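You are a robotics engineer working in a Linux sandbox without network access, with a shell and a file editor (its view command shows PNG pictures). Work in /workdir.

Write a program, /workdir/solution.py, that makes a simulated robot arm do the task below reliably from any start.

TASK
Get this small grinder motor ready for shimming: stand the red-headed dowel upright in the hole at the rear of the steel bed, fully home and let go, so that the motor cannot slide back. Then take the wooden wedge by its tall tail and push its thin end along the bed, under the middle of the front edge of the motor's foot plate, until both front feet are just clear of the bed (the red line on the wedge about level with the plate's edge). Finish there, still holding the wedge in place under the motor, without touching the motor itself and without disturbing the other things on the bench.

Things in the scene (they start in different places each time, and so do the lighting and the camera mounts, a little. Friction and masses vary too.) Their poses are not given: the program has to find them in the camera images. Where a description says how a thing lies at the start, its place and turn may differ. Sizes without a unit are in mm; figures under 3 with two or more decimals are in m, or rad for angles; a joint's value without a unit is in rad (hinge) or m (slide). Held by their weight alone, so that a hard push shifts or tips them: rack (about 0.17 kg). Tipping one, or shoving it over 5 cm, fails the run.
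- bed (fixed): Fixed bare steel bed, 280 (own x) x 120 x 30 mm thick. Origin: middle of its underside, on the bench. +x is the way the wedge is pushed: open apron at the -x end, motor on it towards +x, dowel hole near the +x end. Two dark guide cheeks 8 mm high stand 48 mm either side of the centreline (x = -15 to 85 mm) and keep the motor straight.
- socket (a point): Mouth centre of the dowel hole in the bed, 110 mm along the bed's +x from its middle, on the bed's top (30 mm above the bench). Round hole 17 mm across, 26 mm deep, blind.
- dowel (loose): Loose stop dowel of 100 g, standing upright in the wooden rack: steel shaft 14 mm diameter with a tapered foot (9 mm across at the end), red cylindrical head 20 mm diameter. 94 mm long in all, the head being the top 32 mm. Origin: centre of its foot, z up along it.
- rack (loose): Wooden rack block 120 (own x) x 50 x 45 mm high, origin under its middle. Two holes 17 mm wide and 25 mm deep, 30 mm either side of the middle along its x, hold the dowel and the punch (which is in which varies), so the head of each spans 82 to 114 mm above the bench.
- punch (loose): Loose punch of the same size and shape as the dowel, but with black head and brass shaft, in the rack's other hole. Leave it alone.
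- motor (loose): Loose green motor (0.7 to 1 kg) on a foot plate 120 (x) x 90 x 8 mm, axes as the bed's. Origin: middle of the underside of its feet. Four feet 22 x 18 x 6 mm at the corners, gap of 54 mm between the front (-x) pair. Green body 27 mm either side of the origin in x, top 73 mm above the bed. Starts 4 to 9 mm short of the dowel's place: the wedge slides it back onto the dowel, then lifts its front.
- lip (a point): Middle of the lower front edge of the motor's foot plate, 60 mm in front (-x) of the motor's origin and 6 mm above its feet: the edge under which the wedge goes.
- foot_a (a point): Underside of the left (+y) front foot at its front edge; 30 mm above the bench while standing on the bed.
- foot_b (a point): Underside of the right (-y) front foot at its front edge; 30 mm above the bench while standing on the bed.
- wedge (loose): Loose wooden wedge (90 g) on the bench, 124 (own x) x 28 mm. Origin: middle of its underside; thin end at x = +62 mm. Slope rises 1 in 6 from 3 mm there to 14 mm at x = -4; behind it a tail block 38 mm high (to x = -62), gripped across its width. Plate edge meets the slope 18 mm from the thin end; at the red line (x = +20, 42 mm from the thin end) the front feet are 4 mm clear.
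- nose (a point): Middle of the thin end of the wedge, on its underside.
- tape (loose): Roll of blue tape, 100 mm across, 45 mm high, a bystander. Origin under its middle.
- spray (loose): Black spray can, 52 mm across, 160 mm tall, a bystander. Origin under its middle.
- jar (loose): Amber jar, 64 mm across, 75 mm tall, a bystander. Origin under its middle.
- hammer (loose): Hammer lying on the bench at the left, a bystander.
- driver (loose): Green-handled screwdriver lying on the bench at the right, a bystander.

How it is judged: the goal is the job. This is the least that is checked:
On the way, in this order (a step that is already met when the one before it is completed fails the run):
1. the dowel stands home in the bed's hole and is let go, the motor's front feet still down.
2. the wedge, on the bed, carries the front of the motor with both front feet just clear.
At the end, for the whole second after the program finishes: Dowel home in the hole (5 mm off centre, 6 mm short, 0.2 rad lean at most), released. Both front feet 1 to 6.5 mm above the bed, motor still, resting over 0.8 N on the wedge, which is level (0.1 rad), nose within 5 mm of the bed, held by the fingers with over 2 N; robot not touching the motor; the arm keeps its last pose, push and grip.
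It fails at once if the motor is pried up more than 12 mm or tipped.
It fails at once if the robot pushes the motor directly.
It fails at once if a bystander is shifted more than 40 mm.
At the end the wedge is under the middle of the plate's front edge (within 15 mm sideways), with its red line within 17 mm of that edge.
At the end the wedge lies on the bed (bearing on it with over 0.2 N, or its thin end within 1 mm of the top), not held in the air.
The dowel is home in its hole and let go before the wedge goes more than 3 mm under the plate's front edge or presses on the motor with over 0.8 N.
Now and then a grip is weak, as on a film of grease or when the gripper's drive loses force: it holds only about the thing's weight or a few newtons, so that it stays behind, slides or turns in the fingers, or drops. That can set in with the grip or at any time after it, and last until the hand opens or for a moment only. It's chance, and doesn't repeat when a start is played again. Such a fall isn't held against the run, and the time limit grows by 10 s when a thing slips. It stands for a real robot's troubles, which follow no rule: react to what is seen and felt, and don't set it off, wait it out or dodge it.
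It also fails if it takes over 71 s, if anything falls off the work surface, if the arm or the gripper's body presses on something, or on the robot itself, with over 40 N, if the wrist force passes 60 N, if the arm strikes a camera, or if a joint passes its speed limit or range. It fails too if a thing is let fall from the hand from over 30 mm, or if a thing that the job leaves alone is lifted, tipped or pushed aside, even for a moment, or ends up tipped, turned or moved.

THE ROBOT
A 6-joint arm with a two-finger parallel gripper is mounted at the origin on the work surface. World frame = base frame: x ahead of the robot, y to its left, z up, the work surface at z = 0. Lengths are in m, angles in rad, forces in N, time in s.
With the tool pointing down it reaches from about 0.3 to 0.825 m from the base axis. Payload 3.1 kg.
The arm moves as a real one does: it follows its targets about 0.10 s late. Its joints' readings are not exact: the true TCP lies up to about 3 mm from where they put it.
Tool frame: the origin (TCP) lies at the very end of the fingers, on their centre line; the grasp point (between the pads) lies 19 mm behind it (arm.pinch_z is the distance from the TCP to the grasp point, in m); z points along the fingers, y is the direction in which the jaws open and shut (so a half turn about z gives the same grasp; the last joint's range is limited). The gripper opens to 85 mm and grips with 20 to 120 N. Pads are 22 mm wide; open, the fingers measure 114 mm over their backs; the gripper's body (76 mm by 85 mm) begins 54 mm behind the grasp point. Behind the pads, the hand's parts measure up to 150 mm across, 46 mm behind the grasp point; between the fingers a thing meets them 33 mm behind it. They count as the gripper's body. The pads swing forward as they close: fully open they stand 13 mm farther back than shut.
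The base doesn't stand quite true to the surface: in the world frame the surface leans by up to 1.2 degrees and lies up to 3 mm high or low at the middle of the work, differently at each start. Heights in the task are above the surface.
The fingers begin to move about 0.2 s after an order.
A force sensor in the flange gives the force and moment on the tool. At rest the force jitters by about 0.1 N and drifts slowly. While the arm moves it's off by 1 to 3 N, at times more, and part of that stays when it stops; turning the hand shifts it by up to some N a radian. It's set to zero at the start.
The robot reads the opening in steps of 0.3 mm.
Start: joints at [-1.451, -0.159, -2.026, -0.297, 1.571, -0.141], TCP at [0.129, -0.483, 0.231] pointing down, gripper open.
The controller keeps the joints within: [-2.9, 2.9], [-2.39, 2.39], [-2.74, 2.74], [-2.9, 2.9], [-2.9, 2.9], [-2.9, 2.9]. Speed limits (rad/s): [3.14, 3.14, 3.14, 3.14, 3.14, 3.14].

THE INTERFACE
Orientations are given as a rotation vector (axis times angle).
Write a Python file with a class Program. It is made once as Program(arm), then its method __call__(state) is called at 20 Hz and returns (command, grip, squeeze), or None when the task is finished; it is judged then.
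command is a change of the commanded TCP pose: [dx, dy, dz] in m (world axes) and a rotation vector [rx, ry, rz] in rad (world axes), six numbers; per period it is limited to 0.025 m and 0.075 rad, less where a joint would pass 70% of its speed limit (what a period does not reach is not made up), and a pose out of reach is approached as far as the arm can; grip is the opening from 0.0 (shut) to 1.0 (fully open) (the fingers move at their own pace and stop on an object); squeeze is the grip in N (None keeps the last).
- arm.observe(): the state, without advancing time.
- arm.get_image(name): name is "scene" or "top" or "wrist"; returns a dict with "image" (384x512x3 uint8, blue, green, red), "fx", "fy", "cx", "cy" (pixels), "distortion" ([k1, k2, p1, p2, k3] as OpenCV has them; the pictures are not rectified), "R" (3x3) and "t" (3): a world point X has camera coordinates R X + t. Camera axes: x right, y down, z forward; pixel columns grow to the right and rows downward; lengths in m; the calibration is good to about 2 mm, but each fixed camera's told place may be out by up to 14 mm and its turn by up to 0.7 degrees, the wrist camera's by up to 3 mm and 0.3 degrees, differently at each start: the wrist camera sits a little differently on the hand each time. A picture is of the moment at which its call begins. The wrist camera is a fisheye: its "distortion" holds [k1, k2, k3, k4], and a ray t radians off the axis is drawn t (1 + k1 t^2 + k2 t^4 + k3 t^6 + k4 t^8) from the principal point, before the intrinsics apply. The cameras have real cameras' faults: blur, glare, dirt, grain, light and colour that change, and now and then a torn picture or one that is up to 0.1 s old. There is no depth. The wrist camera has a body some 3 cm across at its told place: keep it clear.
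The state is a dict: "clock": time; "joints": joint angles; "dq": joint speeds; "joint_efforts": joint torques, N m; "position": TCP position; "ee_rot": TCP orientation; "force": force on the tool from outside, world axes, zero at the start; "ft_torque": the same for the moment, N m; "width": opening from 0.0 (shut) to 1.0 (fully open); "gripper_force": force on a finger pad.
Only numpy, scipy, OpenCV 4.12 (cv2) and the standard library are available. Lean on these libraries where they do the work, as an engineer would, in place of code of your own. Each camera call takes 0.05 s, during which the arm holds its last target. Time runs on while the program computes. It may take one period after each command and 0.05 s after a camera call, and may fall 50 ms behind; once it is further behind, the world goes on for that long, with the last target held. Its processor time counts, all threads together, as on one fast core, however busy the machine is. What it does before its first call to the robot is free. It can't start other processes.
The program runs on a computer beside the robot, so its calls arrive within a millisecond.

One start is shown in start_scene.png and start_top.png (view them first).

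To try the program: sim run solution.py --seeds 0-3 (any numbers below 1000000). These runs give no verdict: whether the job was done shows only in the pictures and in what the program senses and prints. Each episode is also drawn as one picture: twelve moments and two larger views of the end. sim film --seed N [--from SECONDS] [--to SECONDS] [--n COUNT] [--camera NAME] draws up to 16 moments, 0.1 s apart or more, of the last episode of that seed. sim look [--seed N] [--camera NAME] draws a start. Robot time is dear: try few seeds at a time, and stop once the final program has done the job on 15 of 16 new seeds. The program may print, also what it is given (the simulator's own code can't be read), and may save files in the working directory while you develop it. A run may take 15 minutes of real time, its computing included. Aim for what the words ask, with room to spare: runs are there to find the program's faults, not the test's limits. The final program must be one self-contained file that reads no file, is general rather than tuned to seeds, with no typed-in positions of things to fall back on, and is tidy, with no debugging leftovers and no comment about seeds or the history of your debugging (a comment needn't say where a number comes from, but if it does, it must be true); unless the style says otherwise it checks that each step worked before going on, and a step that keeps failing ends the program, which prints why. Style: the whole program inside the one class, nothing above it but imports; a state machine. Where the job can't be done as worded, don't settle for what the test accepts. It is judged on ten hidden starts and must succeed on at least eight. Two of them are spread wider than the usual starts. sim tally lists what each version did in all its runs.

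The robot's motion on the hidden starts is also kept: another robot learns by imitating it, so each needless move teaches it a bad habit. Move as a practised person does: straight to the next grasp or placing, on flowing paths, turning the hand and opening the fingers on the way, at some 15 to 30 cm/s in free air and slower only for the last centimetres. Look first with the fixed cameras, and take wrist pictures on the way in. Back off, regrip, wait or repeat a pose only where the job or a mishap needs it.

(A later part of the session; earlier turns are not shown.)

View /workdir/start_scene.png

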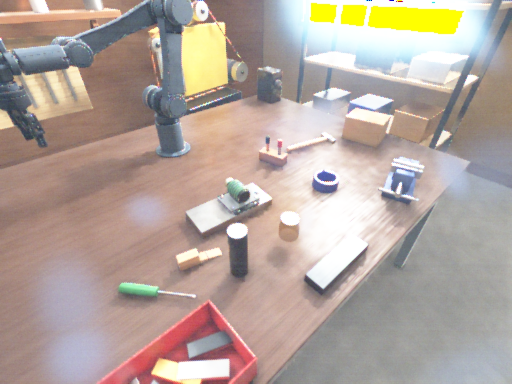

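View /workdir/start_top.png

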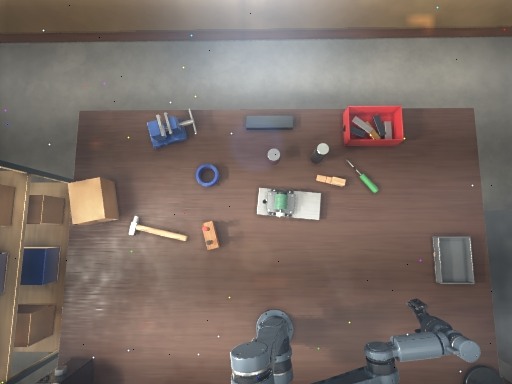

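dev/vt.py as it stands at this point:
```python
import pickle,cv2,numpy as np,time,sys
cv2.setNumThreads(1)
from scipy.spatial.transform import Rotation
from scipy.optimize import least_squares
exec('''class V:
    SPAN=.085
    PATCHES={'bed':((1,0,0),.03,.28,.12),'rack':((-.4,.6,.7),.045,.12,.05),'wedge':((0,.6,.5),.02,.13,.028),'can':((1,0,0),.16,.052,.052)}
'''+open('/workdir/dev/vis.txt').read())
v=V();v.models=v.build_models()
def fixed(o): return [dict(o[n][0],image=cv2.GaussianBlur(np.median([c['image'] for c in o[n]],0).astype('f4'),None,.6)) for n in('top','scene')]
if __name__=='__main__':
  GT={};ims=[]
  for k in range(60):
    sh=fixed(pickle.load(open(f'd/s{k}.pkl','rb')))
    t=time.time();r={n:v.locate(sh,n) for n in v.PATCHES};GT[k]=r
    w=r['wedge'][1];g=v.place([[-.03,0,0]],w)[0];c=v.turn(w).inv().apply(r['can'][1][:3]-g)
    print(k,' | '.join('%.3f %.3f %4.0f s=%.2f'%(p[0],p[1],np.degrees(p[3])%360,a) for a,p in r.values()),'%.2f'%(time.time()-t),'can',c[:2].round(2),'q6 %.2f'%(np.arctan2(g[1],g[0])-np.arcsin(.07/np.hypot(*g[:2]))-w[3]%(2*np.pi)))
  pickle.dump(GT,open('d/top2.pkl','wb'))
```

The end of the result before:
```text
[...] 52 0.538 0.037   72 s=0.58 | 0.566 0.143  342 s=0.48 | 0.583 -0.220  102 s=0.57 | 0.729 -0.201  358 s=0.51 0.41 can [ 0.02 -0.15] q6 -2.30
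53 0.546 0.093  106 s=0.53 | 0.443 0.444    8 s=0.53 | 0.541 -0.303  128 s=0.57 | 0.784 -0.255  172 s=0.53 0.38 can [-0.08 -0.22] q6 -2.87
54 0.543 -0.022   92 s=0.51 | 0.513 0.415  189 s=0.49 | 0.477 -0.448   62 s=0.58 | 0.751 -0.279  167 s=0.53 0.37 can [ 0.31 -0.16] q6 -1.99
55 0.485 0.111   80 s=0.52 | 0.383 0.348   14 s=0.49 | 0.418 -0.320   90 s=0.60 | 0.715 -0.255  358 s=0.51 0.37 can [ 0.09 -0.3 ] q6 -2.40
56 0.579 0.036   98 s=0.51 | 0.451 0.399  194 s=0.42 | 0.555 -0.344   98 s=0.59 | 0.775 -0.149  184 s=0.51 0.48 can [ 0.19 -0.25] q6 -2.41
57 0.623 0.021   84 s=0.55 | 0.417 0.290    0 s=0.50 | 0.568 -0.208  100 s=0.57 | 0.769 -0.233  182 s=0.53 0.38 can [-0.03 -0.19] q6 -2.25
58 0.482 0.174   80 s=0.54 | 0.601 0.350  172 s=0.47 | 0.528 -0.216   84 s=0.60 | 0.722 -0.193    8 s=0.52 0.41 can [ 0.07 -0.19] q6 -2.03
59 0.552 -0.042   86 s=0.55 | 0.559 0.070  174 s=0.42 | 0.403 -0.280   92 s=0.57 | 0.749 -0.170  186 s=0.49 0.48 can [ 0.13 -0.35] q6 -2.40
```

```bash
cd /workdir; cat > dev/wt.py <<'E'
from vt import *
np.set_printoptions(precision=1,suppress=True,linewidth=200)
G=pickle.load(open('d/top2.pkl','rb'))
def prep(c):
    st=c['st'];H=Rotation.from_rotvec(st['ee_rot']).as_matrix()@np.diag([1,-1,-1])
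    sh=dict(c,image=cv2.GaussianBlur(c['image'].astype('f4'),None,.8))
    v.mask_hand(dict(sh,R=c['R']@H,t=c['R']@st['position']+c['t']),st['width']*.085);return sh
rows=[]
for s in [0,18,21,9]:
    log,shots=pickle.load(open(f'd/c{s}.pkl','rb'));ims=[]
    for tag,name,model in [('rack','rack','rack'),('bed','bed','bed top'),('wedge','wedge','wedge'),('apron','bed','bed top')]:
        p0=G[s][name][1];m=v.models[model];print(s,tag)
        for c in [c for c in shots if c['tag']==tag][-9:]:
            t=time.time();sh=prep(c)
            sc,p=v.search(sh,m,p0,(.032,.032,0,.06,0),.004);t1=time.time()
            q,p=v.fit(sh,m,p,(.004,.004,.005,.05,0))
            pt=v.place([{'rack':(.03,0,0),'bed':(.11,0,0),'wedge':(-.03,0,0),'apron':(-.02,0,0)}[tag]],p)[0]
            print('  z%.3f dq%.2f s=%.2f q=%.2f'%(c['st']['position'][2],abs(c['st']['dq']).max(),sc,q),pt*1e3,'%.1f'%np.degrees(p[3]),'%.0f %.0f ms'%(1e3*(t1-t),1e3*(time.time()-t1)))
        im=np.nan_to_num(sh['image'],nan=0)*.7+.3*c['image'];im[np.isnan(sh['image'][...,0]),0]+=80;im=cv2.resize(im.clip(0,255).astype('u1'),None,fx=1,fy=1)
        for u in v.project(sh,v.place(np.where(v.walls_in_view(sh,m,p)[:,None],m['foot'],m['top']),p)): cv2.circle(im,tuple(int(a*16) for a in u),12,(0,255,0),-1,16,4)
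        ims.append(im)
    rows.append(np.hstack(ims))
cv2.imwrite('pics/a.png',np.vstack(rows))
E
OMP_NUM_THREADS=1 python3 dev/wt.py
```

View /workdir/pics/a.png

```text
0 rack
  z0.215 dq0.77 s=0.24 q=0.31 [560.6 327.3   0.6] 336.2 39 15 ms
  z0.210 dq0.77 s=0.32 q=0.19 [558.2 306.1  -2.4] 333.4 15 14 ms
  z0.205 dq0.78 s=0.31 q=0.22 [559.5 306.3  -2.9] 333.7 14 19 ms
  z0.202 dq0.84 s=0.35 q=0.15 [561.4 311.   -2.7] 333.6 14 21 ms
  z0.197 dq0.61 s=0.38 q=0.49 [558.1 319.1   5. ] 337.3 15 13 ms
  z0.185 dq0.24 s=0.36 q=0.40 [557.6 318.4   3.9] 336.5 15 14 ms
  z0.172 dq0.26 s=0.35 q=0.36 [557.8 318.2   3.6] 336.6 15 15 ms
  z0.153 dq0.14 s=0.32 q=0.38 [558.1 318.1   4.5] 337.0 15 15 ms
  z0.146 dq0.02 s=0.32 q=0.36 [558.  317.9   4.6] 336.9 15 14 ms
0 bed
  z0.179 dq1.67 s=0.27 q=0.28 [693.7  62.3   2.3] 72.7 16 15 ms
  z0.188 dq1.65 s=0.32 q=0.30 [693.1  62.9   7.3] 73.7 16 16 ms
  z0.196 dq1.59 s=0.41 q=0.44 [693.3  63.    7.2] 72.6 16 13 ms
  z0.191 dq0.85 s=0.36 q=0.39 [693.8  62.5   5.5] 72.5 17 14 ms
  z0.179 dq0.23 s=0.37 q=0.38 [694.3  61.7   5.7] 74.5 16 14 ms
  z0.158 dq0.24 s=0.39 q=0.41 [694.4  61.9   5.8] 73.3 15 16 ms
  z0.140 dq0.16 s=0.38 q=0.41 [694.5  61.6   5.8] 73.1 15 15 ms
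  z0.131 dq0.03 s=0.37 q=0.39 [694.5  61.3   5.4] 73.2 15 14 ms
  z0.130 dq0.01 s=0.37 q=0.37 [694.4  61.2   5.2] 73.5 15 14 ms
0 wedge
  z0.186 dq0.52 s=0.53 q=0.68 [ 406.9 -238.1    1.2] 87.3 12 17 ms
  z0.179 dq0.65 s=0.58 q=0.85 [ 407.1 -238.2    1.1] 87.2 13 18 ms
  z0.167 dq0.35 s=0.59 q=0.92 [ 407.8 -238.1    1.9] 86.6 12 18 ms
  z0.150 dq0.36 s=0.35 q=0.57 [ 408.  -238.1    2.9] 86.4 13 11 ms
  z0.130 dq0.37 s=0.59 q=0.93 [ 408.6 -238.6    1.6] 86.6 13 13 ms
  z0.109 dq0.39 s=0.60 q=0.98 [ 408.2 -238.8    0.9] 86.5 13 18 ms
  z0.090 dq0.32 s=0.43 q=0.57 [ 409.9 -238.7    1.8] 87.2 25 22 ms
  z0.078 dq0.10 s=0.47 q=0.61 [ 409.9 -238.9    1.2] 87.5 24 17 ms
  z0.076 dq0.00 s=0.48 q=0.80 [ 408.4 -238.9    0.2] 86.6 13 15 ms
0 apron
  z0.114 dq0.80 s=0.27 q=0.35 [658.9 -64.3   4. ] 72.9 16 16 ms
  z0.112 dq0.89 s=0.29 q=0.37 [659.3 -63.9   5.2] 72.8 17 18 ms
  z0.111 dq0.58 s=0.31 q=0.38 [658.4 -63.5   3.6] 73.2 16 19 ms
  z0.108 dq0.68 s=0.32 q=0.43 [659.8 -63.2   5.9] 72.8 16 15 ms
  z0.100 dq0.20 s=0.33 q=0.43 [657.8 -63.4   3.4] 73.6 16 20 ms
  z0.088 dq0.18 s=0.29 q=0.35 [658.1 -63.5   3.4] 73.4 16 16 ms
  z0.074 dq0.14 s=0.27 q=0.30 [657.7 -63.4   3.3] 74.0 16 19 ms
  z0.067 dq0.03 s=0.24 q=0.23 [666.2 -35.1   3.3] 73.8 16 17 ms
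  z0.066 dq0.01 s=0.24 q=0.23 [668.  -29.9   3.5] 73.6 16 20 ms
18 rack
  z0.216 dq0.85 s=0.32 q=0.29 [448.4 374.   -0.4] 197.5 17 15 ms
  z0.211 dq0.78 s=0.54 q=0.77 [448.5 371.6   0.7] 198.5 15 13 ms
  z0.206 dq0.72 s=0.52 q=0.83 [448.1 370.1   0.5] 197.6 14 16 ms
  z0.201 dq0.73 s=0.48 q=0.77 [447.8 369.5   0.3] 196.9 14 15 ms
  z0.195 dq0.55 s=0.54 q=0.72 [447.4 366.8   1.3] 197.2 15 20 ms
  z0.185 dq0.24 s=0.49 q=0.82 [447.7 366.4   1.7] 195.9 16 22 ms
  z0.172 dq0.26 s=0.45 q=0.77 [448.1 365.8   2.4] 196.4 15 17 ms
  z0.153 dq0.15 s=0.44 q=0.63 [448.  366.4   1.4] 196.4 15 14 ms
  z0.146 dq0.02 s=0.46 q=0.62 [448.1 366.    1.9] 196.8 15 16 ms
18 bed
  z0.173 dq1.85 s=0.20 q=0.20 [536.2 128.    1.7] 74.4 16 17 ms
  z0.181 dq1.68 s=0.34 q=0.32 [536.3 128.    2.8] 74.8 16 16 ms
  z0.191 dq1.75 s=0.40 q=0.48 [537.5 127.8   2.5] 76.3 16 17 ms
  z0.192 dq0.73 s=0.41 q=0.43 [537.8 127.1   2.3] 75.3 15 13 ms
  z0.177 dq0.30 s=0.41 q=0.40 [538.  127.    2.1] 75.7 16 12 ms
  z0.157 dq0.31 s=0.41 q=0.45 [538.  126.9   2.5] 75.2 17 15 ms
  z0.138 dq0.21 s=0.41 q=0.43 [538.3 126.6   2.6] 75.6 16 13 ms
  z0.130 dq0.04 s=0.41 q=0.45 [538.3 126.5   2.7] 75.5 16 11 ms
  z0.129 dq0.00 s=0.41 q=0.45 [538.3 126.5   2.7] 75.6 16 12 ms
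18 wedge
  z0.178 dq0.55 s=0.49 q=0.77 [ 454.3 -384.9   -0.9] 90.7 14 15 ms
  z0.173 dq0.46 s=0.62 q=1.00 [ 454.8 -384.8   -2.9] 90.7 13 17 ms
  z0.163 dq0.21 s=0.62 q=1.00 [ 455.1 -384.4   -1.2] 90.7 13 17 ms
  z0.149 dq0.27 s=0.62 q=1.00 [ 455.2 -384.4   -0.6] 90.8 13 18 ms
  z0.128 dq0.28 s=0.62 q=1.00 [ 455.  -384.6   -0.6] 90.7 13 18 ms
  z0.108 dq0.28 s=0.62 q=1.00 [ 455.1 -384.8   -0.6] 90.8 13 19 ms
  z0.088 dq0.23 s=0.56 q=0.80 [ 456.5 -385.     3.3] 91.4 13 16 ms
  z0.076 dq0.07 s=0.54 q=0.73 [ 456.5 -385.1    3. ] 91.3 13 21 ms
  z0.074 dq0.00 s=0.54 q=0.84 [ 455.4 -385.3    0.8] 90.6 19 16 ms
18 apron
  z0.113 dq0.74 s=0.00 q=0.00 [474.9 -21.2   0. ] 68.3 15 6 ms
  z0.111 dq0.80 s=0.11 q=0.02 [501.5 -11.7   0.2] 77.3 16 16 ms
  z0.110 dq0.88 s=0.21 q=0.25 [510.1   2.8   1.4] 74.9 16 17 ms
  z0.107 dq0.78 s=0.30 q=0.40 [508.3   2.9   1.6] 75.4 17 15 ms
  z0.103 dq0.38 s=0.32 q=0.43 [508.4   2.8   1.6] 75.2 16 15 ms
  z0.088 dq0.28 s=0.30 q=0.40 [508.1   3.1   1.5] 75.4 16 14 ms
  z0.072 dq0.20 s=0.26 q=0.23 [514.6  33.6   1.8] 76.4 17 16 ms
  z0.065 dq0.05 s=0.25 q=0.23 [517.8  39.2   1.9] 75.2 17 19 ms
  z0.064 dq0.01 s=0.24 q=0.22 [514.1  32.    2.1] 76.5 17 17 ms
21 rack
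  z0.211 dq0.74 s=0.45 q=0.68 [550.7 437.    0.4] 7.5 16 14 ms
  z0.207 dq0.76 s=0.44 q=0.68 [550.8 436.7  -0.1] 7.5 15 16 ms
  z0.205 dq0.86 s=0.39 q=0.62 [550.9 436.    0.6] 7.8 16 15 ms
  z0.202 dq0.99 s=0.51 q=0.67 [550.8 436.    1.4] 8.5 16 20 ms
  z0.197 dq0.76 s=0.49 q=0.55 [552.1 435.8   0.9] 8.0 15 23 ms
  z0.185 dq0.25 s=0.42 q=0.43 [551.4 435.4   0.5] 8.3 15 14 ms
  z0.172 dq0.26 s=0.39 q=0.32 [553.1 435.9  -1.6] 8.4 15 15 ms
  z0.153 dq0.13 s=0.37 q=0.30 [552.7 435.8  -2.3] 8.6 15 22 ms
  z0.146 dq0.01 s=0.36 q=0.30 [553.  435.7  -2.1] 8.1 16 20 ms
21 bed
  z0.185 dq1.39 s=0.20 q=0.07 [646.3  68.7  -0.5] 77.5 16 14 ms
  z0.186 dq1.05 s=0.31 q=0.32 [640.2  42.7   1.1] 75.8 16 17 ms
  z0.193 dq1.09 s=0.42 q=0.52 [640.6  42.1   1.3] 76.7 16 13 ms
  z0.193 dq0.24 s=0.42 q=0.47 [640.4  41.2   1.4] 76.3 16 12 ms
  z0.179 dq0.26 s=0.42 q=0.45 [640.3  40.9   1.2] 76.1 15 13 ms
  z0.158 dq0.26 s=0.42 q=0.45 [640.4  40.8   1.2] 76.1 16 13 ms
  z0.140 dq0.17 s=0.42 q=0.45 [640.4  40.6   1.2] 76.1 16 15 ms
  z0.131 dq0.03 s=0.42 q=0.43 [640.5  40.6   1.5] 76.1 16 15 ms
  z0.130 dq0.00 s=0.40 q=0.40 [640.5  40.6   1.4] 76.2 16 13 ms
21 wedge
  z0.182 dq0.52 s=0.55 q=0.84 [ 546.1 -391.5    2.4] 86.8 13 15 ms
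  z0.176 dq0.39 s=0.64 q=1.00 [ 546.1 -391.3    3. ] 86.7 13 16 ms
  z0.166 dq0.19 s=0.64 q=1.00 [ 546.5 -390.9    4.2] 86.4 13 13 ms
  z0.150 dq0.24 s=0.64 q=1.00 [ 546.1 -391.     4.2] 86.4 15 18 ms
  z0.128 dq0.24 s=0.64 q=1.00 [ 546.3 -391.3    4.1] 86.6 14 23 ms
  z0.108 dq0.23 s=0.64 q=0.95 [ 546.4 -391.4    5.1] 86.5 14 15 ms
  z0.088 dq0.19 s=0.64 q=0.86 [ 546.2 -391.6    5.4] 86.2 14 27 ms
  z0.077 dq0.06 s=0.58 q=0.86 [ 544.9 -391.7    2.2] 86.0 14 23 ms
  z0.075 dq0.00 s=0.58 q=0.82 [ 545.8 -391.7    4.3] 86.2 15 16 ms
21 apron
  z0.116 dq0.51 s=0.02 q=0.01 [ 658.1 -108.9    0.2] 72.2 15 16 ms
  z0.114 dq0.72 s=0.18 q=0.18 [606.  -80.5  -0.2] 77.0 16 22 ms
  z0.112 dq0.57 s=0.25 q=0.30 [611.6 -83.3   4.7] 75.2 18 17 ms
  z0.109 dq0.68 s=0.32 q=0.40 [609.8 -83.6   4. ] 76.0 16 15 ms
  z0.104 dq0.45 s=0.33 q=0.43 [610.  -83.5   4. ] 75.8 16 14 ms
  z0.090 dq0.20 s=0.27 q=0.32 [609.7 -83.8   3.6] 75.9 16 21 ms
  z0.074 dq0.14 s=0.23 q=0.24 [615.8 -56.1   3.1] 76.5 17 16 ms
  z0.066 dq0.05 s=0.22 q=0.19 [615.8 -51.8   3.5] 77.2 17 16 ms
  z0.065 dq0.01 s=0.22 q=0.16 [617.3 -40.4   3.4] 78.0 17 19 ms
9 rack
  z0.217 dq0.80 s=0.43 q=0.54 [565.5 232.3   0.8] 339.1 24 26 ms
  z0.211 dq0.81 s=0.40 q=0.44 [565.3 232.5  -0.1] 339.0 24 36 ms
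  z0.205 dq0.82 s=0.43 q=0.53 [565.8 232.4  -0.7] 340.5 24 27 ms
  z0.201 dq0.48 s=0.48 q=0.65 [565.7 232.6  -0.8] 340.5 24 29 ms
  z0.195 dq0.72 s=0.46 q=0.55 [566.8 232.5  -1.2] 340.8 24 16 ms
  z0.183 dq0.27 s=0.41 q=0.40 [566.2 231.6  -0.3] 340.6 15 23 ms
  z0.170 dq0.27 s=0.38 q=0.27 [567.3 231.   -1. ] 340.2 15 15 ms
  z0.150 dq0.14 s=0.36 q=0.25 [567.9 230.9  -0.5] 341.3 15 17 ms
  z0.143 dq0.02 s=0.32 q=0.27 [564.7 231.9  -1.7] 340.4 16 15 ms
9 bed
  z0.180 dq1.50 s=0.40 q=0.56 [634.   91.    1.3] 99.9 15 14 ms
  z0.186 dq1.34 s=0.40 q=0.52 [634.   91.    0.6] 100.0 15 16 ms
  z0.194 dq1.45 s=0.40 q=0.52 [633.9  91.5   0.8] 99.9 17 15 ms
  z0.189 dq0.97 s=0.41 q=0.52 [634.   91.5   0.4] 100.0 15 14 ms
  z0.174 dq0.26 s=0.40 q=0.50 [634.1  91.4   0.1] 100.0 15 16 ms
  z0.155 dq0.25 s=0.41 q=0.51 [634.2  91.    0.3] 100.0 15 13 ms
  z0.136 dq0.17 s=0.39 q=0.47 [634.5  90.7   0.1] 100.2 16 16 ms
  z0.128 dq0.03 s=0.40 q=0.47 [634.4  90.6   0. ] 99.9 15 14 ms
  z0.127 dq0.00 s=0.40 q=0.47 [634.4  90.5  -0. ] 99.9 16 15 ms
9 wedge
  z0.181 dq0.69 s=0.61 q=0.91 [ 570.5 -274.    -0.9] 109.0 13 12 ms
  z0.172 dq0.53 s=0.64 q=1.00 [ 571.2 -273.8   -0.5] 108.8 13 13 ms
  z0.165 dq0.25 s=0.64 q=1.00 [ 571.5 -273.3    0.4] 108.3 12 14 ms
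  z0.147 dq0.26 s=0.64 q=1.00 [ 571.6 -273.5    0.7] 108.3 12 14 ms
  z0.126 dq0.25 s=0.64 q=1.00 [ 571.7 -273.8    0.7] 108.3 13 14 ms
  z0.105 dq0.25 s=0.64 q=1.00 [ 571.6 -274.     1. ] 108.1 13 16 ms
  z0.085 dq0.20 s=0.64 q=1.00 [ 571.6 -274.4    1. ] 108.1 13 19 ms
  z0.074 dq0.07 s=0.64 q=1.00 [ 571.9 -274.4    1. ] 108.4 13 27 ms
  z0.072 dq0.00 s=0.64 q=1.00 [ 571.7 -274.5    0.6] 108.3 13 19 ms
9 apron
  z0.098 dq0.21 s=0.26 q=0.32 [660.8 -36.2  -0.6] 98.1 18 26 ms
  z0.112 dq0.70 s=0.26 q=0.33 [659.3 -36.    1.4] 99.0 20 16 ms
  z0.113 dq0.97 s=0.28 q=0.37 [660.  -36.    1.2] 98.2 19 17 ms
  z0.109 dq0.72 s=0.33 q=0.40 [658.3 -36.    1.7] 98.9 16 26 ms
  z0.100 dq0.25 s=0.33 q=0.43 [656.7 -36.4   0.6] 99.4 22 17 ms
  z0.088 dq0.21 s=0.33 q=0.42 [656.4 -36.4   0.6] 99.5 20 21 ms
  z0.071 dq0.15 s=0.27 q=0.32 [656.4 -36.7   0.5] 99.5 18 18 ms
  z0.063 dq0.05 s=0.23 q=0.26 [652.2 -10.5   0.7] 99.4 17 18 ms
  z0.062 dq0.02 s=0.23 q=0.25 [651.9  -9.3   0.8] 99.4 17 17 ms
```

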